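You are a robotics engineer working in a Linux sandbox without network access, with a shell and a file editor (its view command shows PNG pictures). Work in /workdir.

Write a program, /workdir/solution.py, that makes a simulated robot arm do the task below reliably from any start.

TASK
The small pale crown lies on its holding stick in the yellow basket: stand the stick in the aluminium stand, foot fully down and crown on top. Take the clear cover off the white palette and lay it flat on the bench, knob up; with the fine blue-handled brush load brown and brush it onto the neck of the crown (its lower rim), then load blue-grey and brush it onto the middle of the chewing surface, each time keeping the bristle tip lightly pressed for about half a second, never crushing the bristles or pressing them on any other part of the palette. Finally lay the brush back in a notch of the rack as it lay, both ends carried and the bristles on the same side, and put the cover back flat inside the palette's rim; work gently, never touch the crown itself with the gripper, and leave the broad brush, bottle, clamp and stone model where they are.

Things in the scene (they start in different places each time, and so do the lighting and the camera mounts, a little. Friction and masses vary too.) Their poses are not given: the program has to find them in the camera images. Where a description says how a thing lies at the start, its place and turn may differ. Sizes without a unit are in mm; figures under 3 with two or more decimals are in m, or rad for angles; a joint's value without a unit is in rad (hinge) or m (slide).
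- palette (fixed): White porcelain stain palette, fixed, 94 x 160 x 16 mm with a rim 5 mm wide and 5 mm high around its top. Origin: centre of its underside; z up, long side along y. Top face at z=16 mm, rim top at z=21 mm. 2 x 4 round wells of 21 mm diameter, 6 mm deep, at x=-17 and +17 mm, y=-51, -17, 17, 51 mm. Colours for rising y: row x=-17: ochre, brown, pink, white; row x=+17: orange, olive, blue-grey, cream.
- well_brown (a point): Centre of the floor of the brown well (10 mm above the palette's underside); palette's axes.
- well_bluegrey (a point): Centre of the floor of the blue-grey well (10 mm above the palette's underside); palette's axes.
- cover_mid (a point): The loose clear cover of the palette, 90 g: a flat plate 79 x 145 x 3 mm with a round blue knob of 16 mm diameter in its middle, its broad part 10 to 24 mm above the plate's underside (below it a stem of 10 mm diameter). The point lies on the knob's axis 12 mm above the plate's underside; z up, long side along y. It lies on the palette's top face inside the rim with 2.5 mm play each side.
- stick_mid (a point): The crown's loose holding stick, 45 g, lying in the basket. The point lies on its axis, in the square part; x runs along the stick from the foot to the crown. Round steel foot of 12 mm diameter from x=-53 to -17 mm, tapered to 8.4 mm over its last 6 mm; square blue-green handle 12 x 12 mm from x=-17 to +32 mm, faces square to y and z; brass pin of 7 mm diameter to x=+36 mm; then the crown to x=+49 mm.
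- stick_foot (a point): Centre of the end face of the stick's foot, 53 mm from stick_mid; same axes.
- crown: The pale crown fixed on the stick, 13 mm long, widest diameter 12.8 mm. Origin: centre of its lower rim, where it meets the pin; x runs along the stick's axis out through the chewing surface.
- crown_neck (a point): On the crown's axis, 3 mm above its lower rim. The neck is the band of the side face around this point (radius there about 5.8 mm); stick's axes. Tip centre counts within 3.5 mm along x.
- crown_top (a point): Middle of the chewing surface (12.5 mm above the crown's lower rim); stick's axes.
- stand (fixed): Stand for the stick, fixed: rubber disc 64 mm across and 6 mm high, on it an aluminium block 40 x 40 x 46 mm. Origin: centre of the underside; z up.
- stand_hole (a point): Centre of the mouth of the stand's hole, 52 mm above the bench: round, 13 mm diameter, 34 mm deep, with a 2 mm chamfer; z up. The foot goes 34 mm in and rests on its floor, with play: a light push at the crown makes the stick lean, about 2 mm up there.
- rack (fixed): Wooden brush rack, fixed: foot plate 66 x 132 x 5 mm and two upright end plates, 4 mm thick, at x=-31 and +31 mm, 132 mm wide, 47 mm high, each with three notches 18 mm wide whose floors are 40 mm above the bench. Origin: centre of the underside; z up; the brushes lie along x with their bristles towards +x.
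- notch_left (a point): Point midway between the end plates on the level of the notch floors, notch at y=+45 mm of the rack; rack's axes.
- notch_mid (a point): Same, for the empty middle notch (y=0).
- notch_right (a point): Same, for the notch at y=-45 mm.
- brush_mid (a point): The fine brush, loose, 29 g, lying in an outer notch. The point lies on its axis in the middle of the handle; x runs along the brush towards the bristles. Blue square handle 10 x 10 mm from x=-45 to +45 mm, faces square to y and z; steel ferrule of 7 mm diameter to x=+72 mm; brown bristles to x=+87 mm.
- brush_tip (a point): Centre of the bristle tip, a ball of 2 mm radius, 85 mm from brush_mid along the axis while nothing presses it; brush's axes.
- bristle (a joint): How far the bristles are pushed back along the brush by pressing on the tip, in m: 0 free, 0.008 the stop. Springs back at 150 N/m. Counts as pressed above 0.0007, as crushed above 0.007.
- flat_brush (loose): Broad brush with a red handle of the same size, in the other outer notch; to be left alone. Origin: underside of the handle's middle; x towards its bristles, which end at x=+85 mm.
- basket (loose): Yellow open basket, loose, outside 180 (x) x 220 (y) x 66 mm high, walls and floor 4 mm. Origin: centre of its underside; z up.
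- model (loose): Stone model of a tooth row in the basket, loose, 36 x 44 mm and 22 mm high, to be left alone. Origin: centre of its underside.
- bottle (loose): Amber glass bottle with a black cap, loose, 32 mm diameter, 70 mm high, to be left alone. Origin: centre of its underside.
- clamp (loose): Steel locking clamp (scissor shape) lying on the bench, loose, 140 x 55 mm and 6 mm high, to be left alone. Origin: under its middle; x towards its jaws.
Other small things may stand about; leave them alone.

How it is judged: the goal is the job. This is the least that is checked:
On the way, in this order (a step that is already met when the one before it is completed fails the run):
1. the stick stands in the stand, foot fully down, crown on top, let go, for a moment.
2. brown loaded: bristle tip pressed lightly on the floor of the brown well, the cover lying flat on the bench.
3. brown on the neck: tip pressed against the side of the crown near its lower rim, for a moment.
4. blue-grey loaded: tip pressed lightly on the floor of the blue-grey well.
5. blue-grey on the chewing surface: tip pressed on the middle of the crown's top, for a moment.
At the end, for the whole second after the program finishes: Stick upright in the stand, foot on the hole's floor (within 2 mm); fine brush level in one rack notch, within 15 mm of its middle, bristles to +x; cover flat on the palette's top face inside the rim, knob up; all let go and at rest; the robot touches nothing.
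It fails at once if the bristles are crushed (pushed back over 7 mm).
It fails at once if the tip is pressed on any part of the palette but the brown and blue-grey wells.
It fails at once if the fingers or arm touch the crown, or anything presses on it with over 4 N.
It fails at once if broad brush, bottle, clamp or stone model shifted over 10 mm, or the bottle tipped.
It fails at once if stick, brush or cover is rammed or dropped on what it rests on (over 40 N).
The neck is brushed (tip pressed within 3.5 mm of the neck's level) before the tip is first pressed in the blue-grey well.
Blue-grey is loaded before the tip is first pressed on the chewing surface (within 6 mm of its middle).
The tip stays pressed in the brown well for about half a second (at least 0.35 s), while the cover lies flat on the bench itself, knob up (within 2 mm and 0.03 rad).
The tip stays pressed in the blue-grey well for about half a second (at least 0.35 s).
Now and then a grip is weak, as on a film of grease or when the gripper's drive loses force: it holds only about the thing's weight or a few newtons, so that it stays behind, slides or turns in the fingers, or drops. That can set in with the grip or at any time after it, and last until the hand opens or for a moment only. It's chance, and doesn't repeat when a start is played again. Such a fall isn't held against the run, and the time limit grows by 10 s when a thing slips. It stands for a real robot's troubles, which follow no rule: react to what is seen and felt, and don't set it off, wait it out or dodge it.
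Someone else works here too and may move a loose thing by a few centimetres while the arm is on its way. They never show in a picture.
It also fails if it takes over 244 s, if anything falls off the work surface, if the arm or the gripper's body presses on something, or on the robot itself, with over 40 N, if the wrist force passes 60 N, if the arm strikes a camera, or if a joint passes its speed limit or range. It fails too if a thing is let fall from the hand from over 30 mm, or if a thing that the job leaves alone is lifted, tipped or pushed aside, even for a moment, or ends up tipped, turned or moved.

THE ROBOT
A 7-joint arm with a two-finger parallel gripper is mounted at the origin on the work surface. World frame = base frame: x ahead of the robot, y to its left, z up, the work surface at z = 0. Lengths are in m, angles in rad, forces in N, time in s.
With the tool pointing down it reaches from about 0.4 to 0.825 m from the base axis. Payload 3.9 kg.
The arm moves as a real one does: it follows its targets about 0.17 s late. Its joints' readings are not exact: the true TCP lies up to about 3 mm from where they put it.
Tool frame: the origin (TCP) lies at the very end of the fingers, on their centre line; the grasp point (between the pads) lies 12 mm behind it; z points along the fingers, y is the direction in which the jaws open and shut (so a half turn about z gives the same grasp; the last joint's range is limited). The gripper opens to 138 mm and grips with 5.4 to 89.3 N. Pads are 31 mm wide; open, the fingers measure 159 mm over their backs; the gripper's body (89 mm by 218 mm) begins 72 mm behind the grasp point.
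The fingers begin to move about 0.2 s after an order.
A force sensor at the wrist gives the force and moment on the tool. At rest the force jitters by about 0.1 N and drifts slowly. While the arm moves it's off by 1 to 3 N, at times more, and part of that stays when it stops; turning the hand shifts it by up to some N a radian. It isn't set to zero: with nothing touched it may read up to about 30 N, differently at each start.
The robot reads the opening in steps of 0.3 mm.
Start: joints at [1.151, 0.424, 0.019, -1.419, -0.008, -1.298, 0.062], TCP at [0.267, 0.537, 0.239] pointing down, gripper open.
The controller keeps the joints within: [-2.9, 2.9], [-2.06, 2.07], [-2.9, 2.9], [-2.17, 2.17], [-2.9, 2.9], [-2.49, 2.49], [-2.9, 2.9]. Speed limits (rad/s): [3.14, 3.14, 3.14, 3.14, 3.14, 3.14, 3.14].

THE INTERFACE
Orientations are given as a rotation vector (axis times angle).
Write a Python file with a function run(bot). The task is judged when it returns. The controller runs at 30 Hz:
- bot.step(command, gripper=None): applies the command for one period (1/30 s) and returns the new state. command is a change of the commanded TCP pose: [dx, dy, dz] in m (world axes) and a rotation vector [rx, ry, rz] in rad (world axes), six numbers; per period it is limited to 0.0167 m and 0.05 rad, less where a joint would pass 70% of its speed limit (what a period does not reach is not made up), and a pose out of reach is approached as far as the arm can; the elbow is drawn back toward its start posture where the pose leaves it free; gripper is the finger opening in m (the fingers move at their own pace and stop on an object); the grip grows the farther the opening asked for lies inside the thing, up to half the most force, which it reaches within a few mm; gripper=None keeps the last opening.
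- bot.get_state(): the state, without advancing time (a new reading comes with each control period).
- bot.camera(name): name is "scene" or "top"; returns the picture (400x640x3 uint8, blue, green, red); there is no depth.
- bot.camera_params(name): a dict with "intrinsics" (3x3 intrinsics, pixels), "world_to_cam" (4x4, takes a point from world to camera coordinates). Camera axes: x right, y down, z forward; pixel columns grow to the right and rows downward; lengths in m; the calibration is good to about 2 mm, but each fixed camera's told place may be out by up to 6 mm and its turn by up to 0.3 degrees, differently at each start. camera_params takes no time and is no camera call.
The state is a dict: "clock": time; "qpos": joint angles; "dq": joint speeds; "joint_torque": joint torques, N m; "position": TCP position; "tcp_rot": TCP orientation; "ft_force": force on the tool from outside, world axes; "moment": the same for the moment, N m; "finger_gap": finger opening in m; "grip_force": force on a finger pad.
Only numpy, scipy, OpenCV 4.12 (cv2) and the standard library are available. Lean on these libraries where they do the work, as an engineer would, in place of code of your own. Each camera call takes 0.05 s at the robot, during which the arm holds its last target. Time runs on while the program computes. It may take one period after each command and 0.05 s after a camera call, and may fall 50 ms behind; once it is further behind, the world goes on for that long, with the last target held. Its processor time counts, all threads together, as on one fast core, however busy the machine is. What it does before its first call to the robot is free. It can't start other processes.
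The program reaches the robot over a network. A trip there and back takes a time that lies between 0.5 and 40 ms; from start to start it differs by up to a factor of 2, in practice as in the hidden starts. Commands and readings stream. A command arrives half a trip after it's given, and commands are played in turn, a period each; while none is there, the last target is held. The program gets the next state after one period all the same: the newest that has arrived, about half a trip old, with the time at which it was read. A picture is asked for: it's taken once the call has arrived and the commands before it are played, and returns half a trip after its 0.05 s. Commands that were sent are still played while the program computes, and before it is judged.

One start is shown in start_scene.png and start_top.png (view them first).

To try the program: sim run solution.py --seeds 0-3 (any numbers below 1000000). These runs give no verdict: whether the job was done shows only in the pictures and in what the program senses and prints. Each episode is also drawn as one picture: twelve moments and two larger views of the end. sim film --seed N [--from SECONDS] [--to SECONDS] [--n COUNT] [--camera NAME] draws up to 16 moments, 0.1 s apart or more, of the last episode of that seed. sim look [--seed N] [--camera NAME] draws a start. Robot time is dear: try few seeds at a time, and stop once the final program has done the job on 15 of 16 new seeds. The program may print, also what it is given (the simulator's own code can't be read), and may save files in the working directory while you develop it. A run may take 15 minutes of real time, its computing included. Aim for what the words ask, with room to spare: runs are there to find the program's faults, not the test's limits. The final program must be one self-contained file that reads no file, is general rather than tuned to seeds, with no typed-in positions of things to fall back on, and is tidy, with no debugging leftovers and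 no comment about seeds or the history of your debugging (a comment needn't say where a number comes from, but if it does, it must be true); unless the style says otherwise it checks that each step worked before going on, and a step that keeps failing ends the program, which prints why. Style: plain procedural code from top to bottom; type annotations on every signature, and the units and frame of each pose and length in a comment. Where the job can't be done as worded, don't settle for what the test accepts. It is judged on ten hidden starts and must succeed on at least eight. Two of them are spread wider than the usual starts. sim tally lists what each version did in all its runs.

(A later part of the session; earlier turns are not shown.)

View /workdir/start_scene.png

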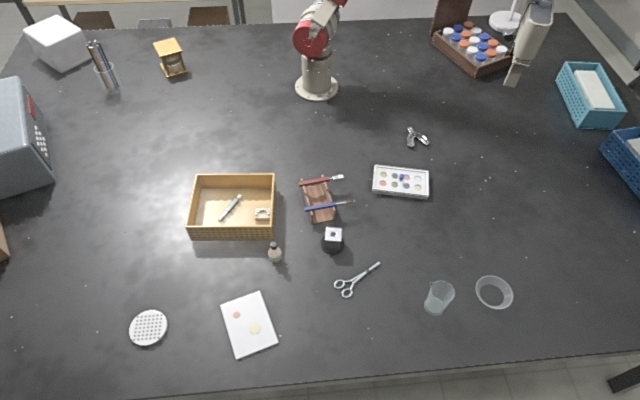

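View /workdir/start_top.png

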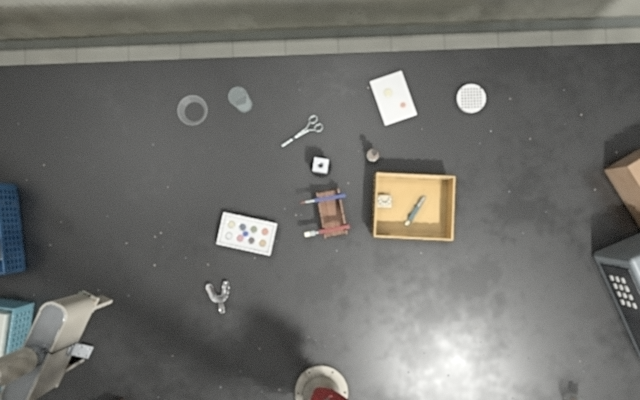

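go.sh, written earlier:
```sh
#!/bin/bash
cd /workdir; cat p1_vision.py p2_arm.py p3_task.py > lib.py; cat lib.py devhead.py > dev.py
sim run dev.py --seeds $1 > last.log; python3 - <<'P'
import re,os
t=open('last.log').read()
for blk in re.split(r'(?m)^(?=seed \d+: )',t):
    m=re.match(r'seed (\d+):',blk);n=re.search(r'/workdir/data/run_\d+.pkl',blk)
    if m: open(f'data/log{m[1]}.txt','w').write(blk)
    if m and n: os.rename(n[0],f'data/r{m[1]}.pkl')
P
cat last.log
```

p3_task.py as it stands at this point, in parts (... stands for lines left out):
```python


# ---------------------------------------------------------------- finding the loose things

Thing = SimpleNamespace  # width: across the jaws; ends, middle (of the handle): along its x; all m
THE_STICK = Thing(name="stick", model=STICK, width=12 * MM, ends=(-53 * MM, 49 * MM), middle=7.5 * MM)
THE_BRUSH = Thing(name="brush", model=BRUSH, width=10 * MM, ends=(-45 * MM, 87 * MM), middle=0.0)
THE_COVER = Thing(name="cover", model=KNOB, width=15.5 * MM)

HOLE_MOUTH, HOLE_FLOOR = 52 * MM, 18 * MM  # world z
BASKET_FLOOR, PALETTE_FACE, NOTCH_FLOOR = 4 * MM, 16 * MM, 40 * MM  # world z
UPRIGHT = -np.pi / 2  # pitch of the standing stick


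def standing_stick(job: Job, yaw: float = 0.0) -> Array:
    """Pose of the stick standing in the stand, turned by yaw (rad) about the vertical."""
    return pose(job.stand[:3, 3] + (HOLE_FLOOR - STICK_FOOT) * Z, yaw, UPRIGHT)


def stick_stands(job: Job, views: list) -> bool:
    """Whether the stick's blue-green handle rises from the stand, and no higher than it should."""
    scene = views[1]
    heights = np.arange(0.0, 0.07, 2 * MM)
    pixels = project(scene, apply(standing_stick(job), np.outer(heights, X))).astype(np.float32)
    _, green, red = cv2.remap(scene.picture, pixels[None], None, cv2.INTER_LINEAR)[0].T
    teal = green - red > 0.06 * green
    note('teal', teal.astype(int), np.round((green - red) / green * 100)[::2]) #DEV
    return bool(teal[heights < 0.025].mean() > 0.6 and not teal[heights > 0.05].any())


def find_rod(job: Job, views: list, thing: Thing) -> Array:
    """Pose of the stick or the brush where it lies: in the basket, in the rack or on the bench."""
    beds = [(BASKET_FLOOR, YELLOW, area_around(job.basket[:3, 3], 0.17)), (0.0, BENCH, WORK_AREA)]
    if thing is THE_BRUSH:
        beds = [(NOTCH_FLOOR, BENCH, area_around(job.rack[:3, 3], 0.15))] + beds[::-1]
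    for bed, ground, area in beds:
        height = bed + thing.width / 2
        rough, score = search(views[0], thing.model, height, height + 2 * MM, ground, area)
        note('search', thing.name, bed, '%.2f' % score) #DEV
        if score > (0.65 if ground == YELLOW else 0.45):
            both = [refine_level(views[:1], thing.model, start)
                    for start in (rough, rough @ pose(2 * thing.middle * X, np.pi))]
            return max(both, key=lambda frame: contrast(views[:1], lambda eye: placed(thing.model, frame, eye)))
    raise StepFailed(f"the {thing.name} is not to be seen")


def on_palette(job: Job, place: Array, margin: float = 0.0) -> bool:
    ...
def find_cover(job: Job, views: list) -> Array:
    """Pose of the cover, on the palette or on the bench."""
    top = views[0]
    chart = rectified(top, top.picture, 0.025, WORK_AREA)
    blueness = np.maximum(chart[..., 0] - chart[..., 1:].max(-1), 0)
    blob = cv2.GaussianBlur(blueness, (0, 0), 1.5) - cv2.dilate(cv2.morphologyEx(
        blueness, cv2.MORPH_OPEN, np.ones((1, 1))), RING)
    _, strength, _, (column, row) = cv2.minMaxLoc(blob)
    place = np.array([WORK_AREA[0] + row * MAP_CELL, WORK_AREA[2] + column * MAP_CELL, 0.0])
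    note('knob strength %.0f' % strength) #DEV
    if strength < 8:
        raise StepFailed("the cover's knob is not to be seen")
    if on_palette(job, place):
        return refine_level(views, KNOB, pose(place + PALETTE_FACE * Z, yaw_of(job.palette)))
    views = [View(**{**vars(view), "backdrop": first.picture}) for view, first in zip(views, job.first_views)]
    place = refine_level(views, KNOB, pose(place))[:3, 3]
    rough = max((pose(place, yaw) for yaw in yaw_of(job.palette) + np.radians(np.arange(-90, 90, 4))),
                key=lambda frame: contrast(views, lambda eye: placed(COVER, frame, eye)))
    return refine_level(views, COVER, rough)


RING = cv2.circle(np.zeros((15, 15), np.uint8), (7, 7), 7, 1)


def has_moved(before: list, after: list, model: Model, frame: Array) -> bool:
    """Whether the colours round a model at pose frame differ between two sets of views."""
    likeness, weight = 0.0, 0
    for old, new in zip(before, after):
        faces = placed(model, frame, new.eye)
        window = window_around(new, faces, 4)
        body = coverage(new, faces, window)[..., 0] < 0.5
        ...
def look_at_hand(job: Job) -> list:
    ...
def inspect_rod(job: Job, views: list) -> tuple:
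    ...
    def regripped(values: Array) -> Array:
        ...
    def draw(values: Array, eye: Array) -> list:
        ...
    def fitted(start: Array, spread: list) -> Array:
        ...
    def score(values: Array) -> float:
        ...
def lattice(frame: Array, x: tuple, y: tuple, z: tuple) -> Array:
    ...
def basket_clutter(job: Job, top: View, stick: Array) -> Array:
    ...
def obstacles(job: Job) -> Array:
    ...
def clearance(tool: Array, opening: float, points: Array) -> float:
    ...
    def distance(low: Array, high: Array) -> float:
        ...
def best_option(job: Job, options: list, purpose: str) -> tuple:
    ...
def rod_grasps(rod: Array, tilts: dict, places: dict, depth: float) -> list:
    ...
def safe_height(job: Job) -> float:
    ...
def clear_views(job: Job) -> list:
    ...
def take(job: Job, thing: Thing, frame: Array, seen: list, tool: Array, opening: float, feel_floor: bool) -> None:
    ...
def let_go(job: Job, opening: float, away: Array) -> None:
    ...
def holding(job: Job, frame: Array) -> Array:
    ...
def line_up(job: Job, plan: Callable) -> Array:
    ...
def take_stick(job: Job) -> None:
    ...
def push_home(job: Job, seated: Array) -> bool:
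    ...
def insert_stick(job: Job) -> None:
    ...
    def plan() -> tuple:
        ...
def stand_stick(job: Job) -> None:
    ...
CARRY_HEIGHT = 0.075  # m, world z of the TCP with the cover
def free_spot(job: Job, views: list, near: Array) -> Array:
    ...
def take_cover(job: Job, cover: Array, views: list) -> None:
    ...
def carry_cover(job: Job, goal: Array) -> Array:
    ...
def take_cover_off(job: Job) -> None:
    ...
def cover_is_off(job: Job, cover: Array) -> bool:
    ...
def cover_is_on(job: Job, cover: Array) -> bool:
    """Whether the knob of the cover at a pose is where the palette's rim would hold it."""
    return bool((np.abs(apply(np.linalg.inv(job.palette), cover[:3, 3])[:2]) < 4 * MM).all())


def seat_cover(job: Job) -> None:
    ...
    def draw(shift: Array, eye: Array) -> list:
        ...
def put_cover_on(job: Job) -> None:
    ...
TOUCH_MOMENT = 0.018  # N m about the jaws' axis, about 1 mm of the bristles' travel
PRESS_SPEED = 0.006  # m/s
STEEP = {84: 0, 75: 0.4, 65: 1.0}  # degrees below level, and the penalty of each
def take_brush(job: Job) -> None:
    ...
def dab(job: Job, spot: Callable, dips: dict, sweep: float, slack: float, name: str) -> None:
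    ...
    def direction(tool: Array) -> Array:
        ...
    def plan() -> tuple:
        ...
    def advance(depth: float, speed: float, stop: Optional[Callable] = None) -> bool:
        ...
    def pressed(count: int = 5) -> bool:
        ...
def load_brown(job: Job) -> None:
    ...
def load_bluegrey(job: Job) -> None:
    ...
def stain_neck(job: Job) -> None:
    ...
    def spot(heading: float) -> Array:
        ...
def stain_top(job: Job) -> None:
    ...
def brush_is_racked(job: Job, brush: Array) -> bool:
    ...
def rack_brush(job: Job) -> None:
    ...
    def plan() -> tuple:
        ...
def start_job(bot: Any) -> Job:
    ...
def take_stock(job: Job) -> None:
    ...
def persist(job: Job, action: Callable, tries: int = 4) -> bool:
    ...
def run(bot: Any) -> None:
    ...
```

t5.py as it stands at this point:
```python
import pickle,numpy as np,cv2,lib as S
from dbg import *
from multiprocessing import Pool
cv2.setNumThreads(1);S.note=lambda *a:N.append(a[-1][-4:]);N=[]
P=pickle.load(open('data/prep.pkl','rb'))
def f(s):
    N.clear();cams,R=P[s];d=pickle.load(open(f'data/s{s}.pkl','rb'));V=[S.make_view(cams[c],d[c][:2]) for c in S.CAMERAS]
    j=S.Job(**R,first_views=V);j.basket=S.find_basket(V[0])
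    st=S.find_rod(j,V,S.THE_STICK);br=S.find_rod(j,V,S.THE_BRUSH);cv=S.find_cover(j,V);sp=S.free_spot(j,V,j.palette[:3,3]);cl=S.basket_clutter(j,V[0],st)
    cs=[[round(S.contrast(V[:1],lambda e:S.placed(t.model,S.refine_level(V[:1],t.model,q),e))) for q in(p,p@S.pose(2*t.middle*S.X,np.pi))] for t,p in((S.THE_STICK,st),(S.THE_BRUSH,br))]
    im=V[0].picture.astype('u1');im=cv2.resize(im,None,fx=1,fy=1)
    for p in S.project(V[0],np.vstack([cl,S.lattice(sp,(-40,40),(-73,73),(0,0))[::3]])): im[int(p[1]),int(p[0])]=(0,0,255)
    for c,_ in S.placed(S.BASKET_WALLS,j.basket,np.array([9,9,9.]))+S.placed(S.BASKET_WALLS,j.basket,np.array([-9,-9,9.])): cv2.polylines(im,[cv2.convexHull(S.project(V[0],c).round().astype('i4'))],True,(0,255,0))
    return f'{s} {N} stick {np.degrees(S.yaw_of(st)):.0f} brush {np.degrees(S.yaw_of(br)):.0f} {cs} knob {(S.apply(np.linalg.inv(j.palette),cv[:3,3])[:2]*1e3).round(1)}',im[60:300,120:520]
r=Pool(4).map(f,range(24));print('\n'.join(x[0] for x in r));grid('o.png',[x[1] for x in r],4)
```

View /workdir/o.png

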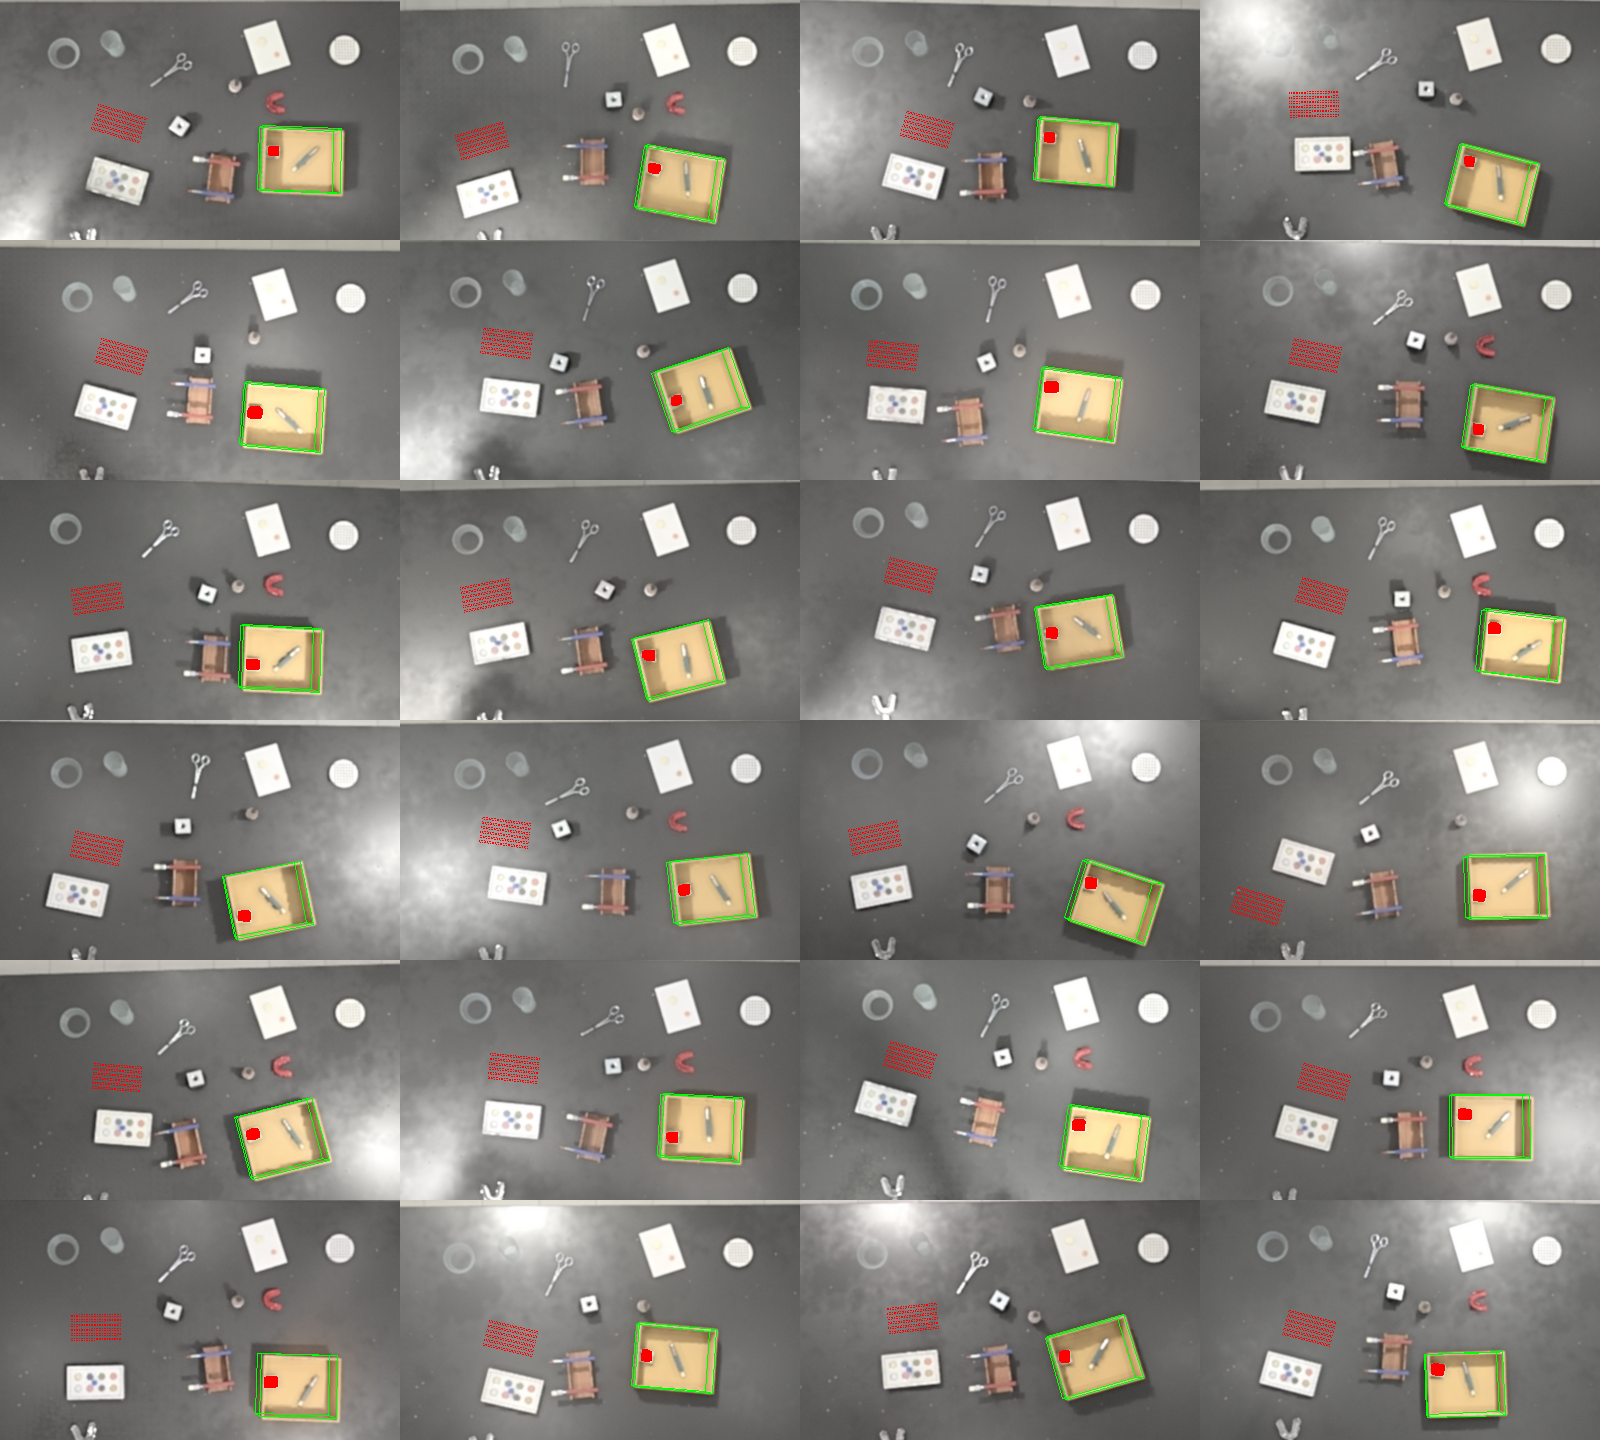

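```bash
cd /workdir; python3 - <<'E'
s=open('p3_task.py').read()
a=s.index("            both = [refine_level(views[:1]");b=s.index('    raise StepFailed(f"the {thing.name} is not to be seen")')
s=s[:a]+'''            rough = refine_level(views[:1], thing.model, rough)
            both = (rough, rough @ pose(2 * thing.middle * X, np.pi))
            return refine_level(views[:1], thing.model, max(both, key=lambda frame: overhang(views[0], thing, frame)))
'''+s[b:]
s=s.replace('''def find_rod(''','''def colours_at(view: View, points: Array) -> Array:
    """Colours that the view shows at points (m, world), one row each."""
    return cv2.remap(view.picture, project(view, points).astype(np.float32)[None], None, cv2.INTER_LINEAR)[0]


def overhang(view: View, thing: Thing, frame: Array) -> float:
    """How plainly the longer end of a rod at pose frame stands out from what lies beside it."""
    line = np.outer(np.linspace(*thing.long_end, 8), X)
    left, middle, right = (colours_at(view, apply(frame, line + side * Y)) for side in (-10 * MM, 0, 10 * MM))
    rod, ridge = np.log(middle + 10), np.log((left + right) / 2 + 10)
    return float(np.abs(rod - ridge).mean() + 2 * np.abs(np.diff(rod - ridge, axis=1)).mean())


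def find_rod(''')
s=s.replace("ends=(-53 * MM, 49 * MM), middle=7.5 * MM)","ends=(-53 * MM, 49 * MM), middle=7.5 * MM,\n                  long_end=(-50 * MM, -40 * MM))")
s=s.replace("ends=(-45 * MM, 87 * MM), middle=0.0)","ends=(-45 * MM, 87 * MM), middle=0.0,\n                  long_end=(54 * MM, 80 * MM))")
s=s.replace("Thing = SimpleNamespace  # width: across the jaws; ends, middle (of the handle): along its x; all m","# width: across the jaws. Along a rod's x: its ends, the middle of its handle, and the stretch\n# that would be empty if it lay the other way round. All in m.\nThing = SimpleNamespace")
a=s.index("    scene = views[1]\n");b=s.index("    teal = green")
s=s[:a]+'''    heights = np.arange(0.0, 0.07, 2 * MM)
    _, green, red = colours_at(views[1], apply(standing_stick(job), np.outer(heights, X))).T
'''+s[b:]
a=s.index("def colours_at");b=s.index("def overhang");fn=s[a:b];s=s[:a]+s[b:];s=s.replace("def stick_stands",fn+"def stick_stands")
a=s.index("    blob = cv2.GaussianBlur(blueness");b=s.index("    place = np.array([WORK_AREA[0]")
s=s[:a]+'''    handles = apply(job.rack, corners_of((-0.07, -0.07, 0), (0.07, 0.07, 0)))[:, :2]
    cv2.fillConvexPoly(blueness, cv2.convexHull(((handles - WORK_AREA[::2]) / MAP_CELL)[:, ::-1].astype(np.int32)), 0)
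    blob = cv2.GaussianBlur(blueness, (0, 0), 1.5) - cv2.GaussianBlur(blueness, (0, 0), 6)
    _, strength, _, (column, row) = cv2.minMaxLoc(blob)
'''+s[b:]
s=s.replace('''RING = cv2.circle(np.zeros((15, 15), np.uint8), (7, 7), 7, 1)


''','').replace("[:2]) < 4 * MM).all())","[:2]) < 6.5 * MM).all())")
open('p3_task.py','w').write(s)
s=open('t5.py').read()
s=s.replace("round(S.contrast(V[:1],lambda e:S.placed(t.model,S.refine_level(V[:1],t.model,q),e)))","round(S.overhang(V[0],t,q),2)")
open('t5.py','w').write(s)
E
cat p1_vision.py p2_arm.py p3_task.py > lib.py;OMP_NUM_THREADS=1 python3 t5.py; ./go.sh 2-5
```

```text
0 ['0.85', '0.60', 'h 19'] stick 132 brush 83 [[0.18, 0.02], [0.55, 0.05]] knob [2.4 0. ]
1 ['0.85', '0.67', 'h 20'] stick -178 brush 88 [[0.26, 0.04], [0.57, 0.01]] knob [-0.8  0.2]
2 ['0.85', '0.74', 'h 22'] stick -164 brush 91 [[0.4, 0.02], [0.39, 0.05]] knob [ 2.  -1.6]
3 ['0.81', '0.64', 'h 15'] stick -176 brush 100 [[0.19, 0.03], [0.53, 0.04]] knob [-0.8 -1.1]
4 ['0.81', '0.61', 'h 23'] stick -136 brush 87 [[0.13, 0.07], [0.52, 0.01]] knob [1.7 0.1]
5 ['0.86', '0.70', 'h 21'] stick -163 brush 96 [[0.6, 0.02], [0.31, 0.02]] knob [ 0.3 -2.7]
6 ['0.75', '0.52', 'h 17'] stick 162 brush 96 [[0.15, 0.02], [0.64, 0.01]] knob [2.  0.7]
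7 ['0.83', '0.70', 'h 25'] stick 106 brush 92 [[0.45, 0.02], [0.78, 0.02]] knob [-1.3  1.3]
8 ['0.83', '0.70', 'h 20'] stick 132 brush 88 [[0.38, 0.01], [0.59, 0.04]] knob [1.6 1. ]
9 ['0.86', '0.64', 'h 18'] stick -171 brush 98 [[0.43, 0.01], [0.33, 0.01]] knob [0.3 0.7]
10 ['0.81', '0.62', 'h 16'] stick -125 brush 101 [[0.31, 0.02], [0.31, 0.02]] knob [ 1.2 -1.7]
11 ['0.84', '0.55', 'h 26'] stick 126 brush 97 [[0.16, 0.06], [0.55, 0.01]] knob [0.8 1.7]
12 ['0.82', '0.77', 'h 22'] stick -137 brush 89 [[0.53, 0.04], [0.76, 0.02]] knob [-0.   0.3]
13 ['0.84', '0.77', 'h 18'] stick -149 brush 89 [[0.29, 0.02], [0.38, 0.09]] knob [-0.  -0.6]
14 ['0.84', '0.75', 'h 23'] stick -136 brush 89 [[0.31, 0.01], [0.53, 0.02]] knob [0.3 1. ]
15 ['0.84', '0.64', 'h 20'] stick 131 brush 100 [[0.37, 0.06], [0.63, 0.02]] knob [-0.  -0.2]
16 ['0.81', '0.62', 'h 23'] stick -145 brush 101 [[0.17, 0.01], [0.61, 0.01]] knob [ 0.5 -0.2]
17 ['0.81', '0.72', 'h 19'] stick -180 brush 78 [[0.24, 0.02], [0.29, 0.05]] knob [ 1.3 -1.2]
18 ['0.84', '0.56', 'h 21'] stick 160 brush 79 [[0.18, 0.02], [0.54, 0.01]] knob [ 3.3 -0.1]
19 ['0.83', '0.64', 'h 17'] stick 138 brush 95 [[0.27, 0.03], [0.48, 0.03]] knob [0.1 1.7]
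20 ['0.77', '0.61', 'h 23'] stick 153 brush 96 [[0.29, 0.06], [0.62, 0.02]] knob [1.7 0.2]
21 ['0.85', '0.53', 'h 16'] stick -160 brush 92 [[0.26, 0.03], [0.49, 0.01]] knob [0.8 0.7]
22 ['0.78', '0.60', 'h 23'] stick 155 brush 97 [[0.92, 0.02], [0.66, 0.01]] knob [-1.2  0.8]
23 ['0.76', '0.70', 'h 22'] stick -162 brush 88 [[0.46, 0.03], [0.53, 0.02]] knob [0.5 0.7]
seed 2: ran (149.52 s, 5.9 s of it while the program computed)
  peaks (forces smoothed over 0.04 s; joint_speed as a share of its limit): {'wrist_N': 9.58, 'joint_speed': 0.46}
  printed:
      13.0 calib misfit 0.09
      13.0 pal ([469.5 214.7   0. ] y-13.9 p0.0) stand ([704.3  13.1   0. ] y65.4 p0.0) rack ([477.9 -12.7   0. ] y-86.8 p0.0) basket ([ 550.5 -256.5    0. ] y176.1 p0.0)
      13.0 search brush 0.04 0.73
      13.0 found brush ([521.3 -11.6  45. ] y91.2 p0.0)
      13.0 search stick 0.004 0.85
      13.0 found stick ([ 538.6 -293.6   10. ] y-163.8 p0.0)
      13.0 take the stick cost 0.5 yaw -164 tilt -11 open 36 clear 11 margin 0.41
      22.5 took stick gap 11.8 force 45
      27.7 inspect firm [-0.7  0.1 -0.2  2.3  0.3  0.1] loose [-0.7  0.  -0.4  2.6  0.5  2.8] drift 0.4 scores 91906 92239 
      34.3 inserted at [0.1 0.8 2. ]
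      40.6 teal [1 1 1 1 1 1 1 1 1 1 1 1 1 1 1 1 0 0 0 0 0 0 0 0 0 0 0 0 0 0 0 0 0 0 0] [14. 14. 15. 15. 15. 13. 11.  8.  5.  3.  1.  0. -0. -0. -0. -1. -1. -1.]
      40.6 knob strength 24
      40.6 cover ([471.1 213.7  16. ] y-17.8 p0.0)
      48.8 took cover gap 15.0 force 45
      53.9 bench level 0.4 [620.1 209.9   0.4] yaw -13.9
      59.9 knob strength 26
      59.9 cover ([619.8 209.9   0. ] y-10.5 p0.0)
      59.9 search brush 0.04 0.71
      59.9 found brush ([521.5 -11.8  45. ] y91.1 p0.0)
      69.4 took brush gap 9.8 force 45
      74.7 inspect firm [-1.1  1.7 -0.1  2.3 -0.1 -8.3] loose [ -1.4   2.   -0.2   3.2  -0.1 -17.9] drift 1.2 scores 43504 43408 
      80.0 dab the brown well True onset -3.2 now -1.1 M 92 [-91.8  -6.5  -5.9]
      86.0 inspect firm [ 0.5  1.3 -0.4  1.6  1.6 -9.1] loose [  0.5   1.3  -0.9   2.    0.2 -56.2] drift 4.0 scores 29566 29848 
      93.1 dab the crown's neck False onset 5.1 now 6.1 M 28 [-27.2  -5.1  -9.8]
      99.0 inspect firm [-0.1  1.5  0.5  1.8 -0.5 -6. ] loose [  0.1   1.9   1.3   3.   -1.  -15.6] drift 1.5 scores 41786 42165 
     104.1 dab the blue-grey well True onset -3.2 now -1.1 M 95 [-94.6 -10.5  -6.7]
     108.2 inspect firm [ 0.3 -0.1  0.5  3.6  0.8  5. ] loose [ 0.3  0.   0.9  4.6  0.4 16.3] drift 1.7 scores 34612 34765 
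     113.4 dab the crown's top True onset -2.9 now -0.8 M 69 [-69.3  -2.5   1.3]
     118.9 inspect firm [ 0.3 -2.  -0.1  2.3  1.2 -3.4] loose [  0.4  -2.1  -0.3   3.    0.9 -22.9] drift 1.5 scores 29575 29695 
     122.4 brush short [ 0.  -0.1 -0.1]
     128.7 search brush 0.04 0.74
     128.7 found brush ([522.3 -10.3  45. ] y92.6 p0.0)
     128.7 knob strength 26
     128.7 cover ([619.9 209.9   0. ] y-10.5 p0.0)
     136.9 took cover gap 15.0 force 45
     139.7 cover hand err [-0.3 -0.8  0. ]
     142.1 touch True [469.9 215.4  23.1] F [-1.4 -0.9 10.2]
     142.1 cover short [ 0.1 -0.1 -0.2]
     148.1 knob strength 22
     148.1 cover ([469.5 213.8  16. ] y-16.6 p0.0)
    Done.
     148.1 end
    /workdir/data/run_1799223106011178536.pkl
seed 3: ran (151.52 s, 6.19 s of it while the program computed)
  peaks (forces smoothed over 0.04 s; joint_speed as a share of its limit): {'wrist_N': 9.33, 'joint_speed': 0.5}
  printed:
      13.4 calib misfit 0.09
      13.4 pal ([516.1 220.2   0. ] y2.8 p0.0) stand ([712.5 -81.1   0. ] y0.8 p0.0) rack ([491.5  33.1   0. ] y100.5 p0.0) basket ([ 442.3 -272.4    0. ] y167.0 p0.0)
      13.4 search brush 0.04 0.64
      13.4 found brush ([445.9  25.4  45. ] y99.6 p0.0)
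      13.4 search stick 0.004 0.81
      13.4 found stick ([ 444.9 -307.2   10. ] y-175.5 p0.0)
      23.1 took stick gap 11.8 force 45
      28.8 inspect firm [-1.   1.  -0.   2.3 -1.  -2.6] loose [ -0.9   1.   -0.1   2.7  -1.2 -10.3] drift 0.8 scores 111095 111074 
      35.4 inserted at [0.6 0.4 2.6]
      41.9 teal [1 1 1 1 1 1 1 1 1 1 1 1 1 1 1 0 0 0 0 0 0 0 0 0 0 0 0 0 0 0 0 0 0 0 0] [14. 14. 15. 15. 14. 13. 11.  8.  4.  2.  1.  0.  0. -0. -0. -0. -0. -0.]
      41.9 knob strength 15
      41.9 cover ([516.5 219.   16. ] y-1.3 p0.0)
      50.1 took cover gap 15.0 force 34
      55.6 bench level 0.3 [670.2 249.8   0.3] yaw 2.8
      61.8 knob strength 22
      61.8 cover ([670.2 249.5   0. ] y6.4 p0.0)
      61.8 search brush 0.04 0.64
      61.8 found brush ([445.9  25.1  45. ] y99.6 p0.0)
      68.1 likeness 0.00 of 0
      71.1 took brush gap 9.8 force 45
      76.3 inspect firm [ 0.   1.  -0.9  1.1  0.3 -3.6] loose [-0.1  1.1 -1.   1.6  0.5 -8.2] drift 0.7 scores 30391 30382 
      81.6 dab the brown well True onset -2.9 now -0.8 M 106 [-105.6   -4.8   -5.8]
      87.4 inspect firm [-0.8 -3.9  0.4  1.1  0.4  0.2] loose [-0.9 -4.   0.4  1.3  0.6  3.1] drift 0.4 scores 40403 40522 
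      94.3 dab the crown's neck True onset -1.4 now 0.1 M 37 [-35.2 -18.8 -16. ]
     100.2 inspect firm [-0.1  0.5 -1.3  1.5  0.6 -1.7] loose [-0.7  0.7 -2.2  1.5  0.9 -3.6] drift 0.5 scores 36512 36683 
     105.3 dab the blue-grey well True onset -3.2 now -1.1 M 90 [-90.1  -4.1   2.1]
     109.8 inspect firm [-0.4  1.7  0.7  3.3  0.2 -1.7] loose [-0.5  1.9  0.9  4.1  0.2 -4.1] drift 0.8 scores 30833 31090 
     115.3 dab the crown's top True onset -1.9 now 0.1 M 93 [-92.8  -1.5   6.8]
     120.9 inspect firm [ 0.2 -2.   1.1  1.9  0.8 -0.7] loose [ 0.3 -2.2  1.   2.3  1.1  2. ] drift 0.6 scores 23383 23403 
     124.4 touch True [444.6  39.9  41.5] F [-1.  -2.   9.2]
     124.4 brush short [ 0.  -0.1 -0.1]
     130.6 search brush 0.04 0.64
     130.6 found brush ([446.7  25.4  45. ] y99.8 p0.0)
     130.6 knob strength 22
     130.6 cover ([670.2 249.5   0. ] y6.3 p0.0)
     138.9 took cover gap 15.0 force 45
     141.7 cover hand err [-0.5 -1.1 -0. ]
     144.1 cover short [ 0.1 -0.3 -0.3]
     150.1 knob strength 16
     150.1 cover ([516.3 218.5  16. ] y6.8 p0.0)
    Done.
     150.1 end
    /workdir/data/run_1799223114597387134.pkl
seed 4: ran (45.17 s, 4.37 s of it while the program computed)
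  peaks (forces smoothed over 0.04 s; joint_speed as a share of its limit): {'wrist_N': 8.32, 'joint_speed': 0.3}
  printed:
      12.3 calib misfit 0.15
      12.3 pal ([507.4 259.2   0. ] y-14.6 p0.0) stand ([660.7 -25.6   0. ] y-2.6 p0.0) rack ([530.6 -19.9   0. ] y87.2 p0.0) basket ([ 487.2 -256.1    0. ] y175.9 p0.0)
      12.3 search brush 0.04 0.61
      12.3 found brush ([574.8 -20.3  45. ] y86.6 p0.0)
      12.3 search stick 0.004 0.81
      12.3 found stick ([ 475.8 -286.1   10. ] y-135.4 p0.0)
      12.3 take the stick cost 0.3 yaw -135 tilt -11 open 36 clear 12 margin 0.35
      21.5 took stick gap 11.8 force 45
      26.5 inspect firm [-1.8  0.1 -1.5  0.1 -0.6  6.3] loose [-2.3  1.1 -1.4 -0.1 -1.7 23. ] drift 1.8 scores 74351 74266 
      32.2 inserted at [2.1 0.5 5.9]
      38.5 teal [0 0 0 0 0 0 0 0 0 0 0 0 0 0 0 0 0 0 0 0 0 0 0 0 0 0 0 0 0 0 0 0 0 0 0] [  3.   3.   3.   3.   2.  -0.  -3.  -5.  -6.  -6.  -4.  -3.  -4.  -8. -12. -14. -16. -16.]
    stand_stick: the stick does not stand in the stand; trying again
      39.7 teal [0 0 0 0 0 0 0 0 0 0 0 0 0 0 0 0 0 0 0 0 0 0 0 0 0 0 0 0 0 0 0 0 0 0 0] [  3.   4.   4.   3.   2.  -1.  -4.  -6.  -7.  -6.  -4.  -3.  -4.  -8. -12. -14. -16. -16.]
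      39.7 search stick 0.004 0.31
      39.7 search stick 0.0 0.33
      39.7 !! find_rod the stick is not to be seen
    stand_stick: the stick is not to be seen; trying again
      41.5 teal [0 0 0 0 0 0 0 0 0 0 0 0 0 0 0 0 0 0 0 0 0 0 0 0 0 0 0 0 0 0 0 0 0 0 0] [  3.   3.   3.   3.   2.  -0.  -3.  -5.  -7.  -6.  -4.  -3.  -4.  -8. -12. -14. -16. -16.]
      41.5 search stick 0.004 0.31
      41.5 search stick 0.0 0.32
      41.5 !! find_rod the stick is not to be seen
    stand_stick: the stick is not to be seen; trying again
      43.3 teal [0 0 0 0 0 0 0 0 0 0 0 0 0 0 0 0 0 0 0 0 0 0 0 0 0 0 0 0 0 0 0 0 0 0 0] [  3.   3.   3.   3.   3.   1.  -2.  -4.  -6.  -6.  -4.  -3.  -4.  -8. -12. -14. -16. -16.]
      43.3 search stick 0.004 0.31
      43.3 search stick 0.0 0.32
      43.3 !! find_rod the stick is not to be seen
    stand_stick: the stick is not to be seen; giving up
      43.3 end
    /workdir/data/run_1799222937222023528.pkl
seed 5: ran (141.78 s, 6.38 s of it while the program computed)
  peaks (forces smoothed over 0.04 s; joint_speed as a share of its limit): {'wrist_N': 7.97, 'joint_speed': 0.51}
  printed:
      12.3 calib misfit 0.21
      12.3 pal ([526.9 228.1   0. ] y-7.8 p0.0) stand ([624.8  81.8   0. ] y72.0 p0.0) rack ([505.6  -0.8   0. ] y97.8 p0.0) basket ([ 540.5 -322.3    0. ] y17.4 p0.0)
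      12.3 search brush 0.04 0.70
      12.3 found brush ([461.2  -7.   45. ] y96.2 p0.0)
      12.3 search stick 0.004 0.87
      12.3 found stick ([ 533.  -349.7   10. ] y-162.8 p0.0)
      12.3 take the stick cost 0.4 yaw -163 tilt -11 open 36 clear 11 margin 0.50
      22.1 took stick gap 11.8 force 45
      27.2 inspect firm [ 0.8 -0.8 -1.8  1.8  0.3  0.5] loose [ 0.8 -0.7 -2.1  2.2  0.3  2.5] drift 0.4 scores 109102 109491 
      32.5 inserted at [ 1.  -0.1  3.9]
      38.5 teal [1 1 1 1 1 1 1 1 1 1 1 1 1 1 1 1 0 0 0 0 0 0 0 0 0 0 0 0 0 0 0 0 0 0 0] [12. 13. 14. 16. 17. 15. 11.  8.  5.  2.  1.  0. -0. -0. -0. -1. -0. -0.]
      38.5 knob strength 21
      38.5 cover ([527.  225.7  16. ] y-17.2 p0.0)
      46.7 took cover gap 15.0 force 45
      51.8 bench level 0.2 [690.1 239.9   0.2] yaw -7.8
      58.0 knob strength 29
      58.0 cover ([688.1 239.5   0. ] y1.5 p0.0)
      58.0 search brush 0.04 0.70
      58.0 found brush ([461.3  -7.4  45. ] y96.1 p0.0)
      67.5 took brush gap 9.8 force 45
      72.7 inspect firm [ 0.3  0.9 -0.6  1.8 -0.6 -5.6] loose [  0.    1.   -0.8   3.   -0.3 -19.3] drift 1.9 scores 40080 40006 
      78.0 dab the brown well True onset -3.0 now -0.9 M 79 [-78.8  -3.9   9.9]
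      85.1 inspect firm [ 0.4 -1.2 -0.1  1.4  0.4 -5.3] loose [  0.4  -1.5  -0.5   2.1  -1.8 -52.5] drift 4.7 scores 21709 21772 
      91.7 dab the crown's neck True onset 3.5 now 5.0 M 55 [-54.7  -3.6  13.4]
      97.6 inspect firm [ 0.2  0.7 -0.1  1.5 -0.6 -1. ] loose [ 0.4  0.8  0.2  2.7 -0.5 -2.3] drift 1.2 scores 45766 46160 
     102.4 dab the blue-grey well True onset -4.9 now -2.8 M 49 [-50.2   7.8  -9.6]
     106.3 inspect firm [ 0.3  1.5 -1.2  3.  -0.5  3.1] loose [ 0.4  1.7 -0.9 15.3 -0.9  9.5] drift 12.4 scores 40552 41712 SLIPPED
     108.6 inspect firm [ 0.7  1.1 -1.1 -0.5  0.4  0.1] loose [ 0.1  1.2 -1.8 -0.9  0.8  1.9] drift 0.5 scores 39826 38938 
     113.3 dab the crown's top True onset -5.9 now -3.8 M -4 [  5.2 -17.2   6.2]
     114.1 !! dab the bristles were not felt on the crown's top
    stain_top: the bristles were not felt on the crown's top; trying again
     115.7 inspect firm [ 0.5  1.2 -1.6 -1.1  0.7  0.2] loose [ 0.6  1.  -1.7 -1.5  0.8  0.3] drift 0.5 scores 40085 39727 
     122.5 dab the crown's top False onset 3.4 now 4.5 M -19 [19.5 -3.2 15.7]
     123.5 !! dab the bristles were not felt on the crown's top
    stain_top: the bristles were not felt on the crown's top; trying again
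     125.1 inspect firm [ 0.9  1.1 -0.9 -0.4  0.4 -1.6] loose [ 0.7  1.1 -1.3 -1.   0.5 -2.7] drift 0.7 scores 39789 40041 
     130.0 dab the crown's top True onset -5.0 now -2.9 M 2 [-3.1 18.  -5.5]
     130.9 !! dab the bristles were not felt on the crown's top
    stain_top: the bristles were not felt on the crown's top; trying again
     132.5 inspect firm [ 0.6  1.1 -1.3 -1.   0.7  1.2] loose [ 0.7  0.9 -1.1 -1.   0.8 -0.9] drift 0.3 scores 40055 40495 
     139.4 dab the crown's top False onset 3.5 now 4.6 M -18 [16.8  9.6  5.9]
     140.4 !! dab the bristles were not felt on the crown's top
    stain_top: the bristles were not felt on the crown's top; giving up
     140.4 end
    /workdir/data/run_1799223097589242328.pkl
seed 2 drawn, picture: /workdir/pics/film_32_2.png
seed 3 drawn, picture: /workdir/pics/film_32_3.png
seed 4 drawn, picture: /workdir/pics/film_32_4.png
seed 5 drawn, picture: /workdir/pics/film_32_5.png
4 run
```

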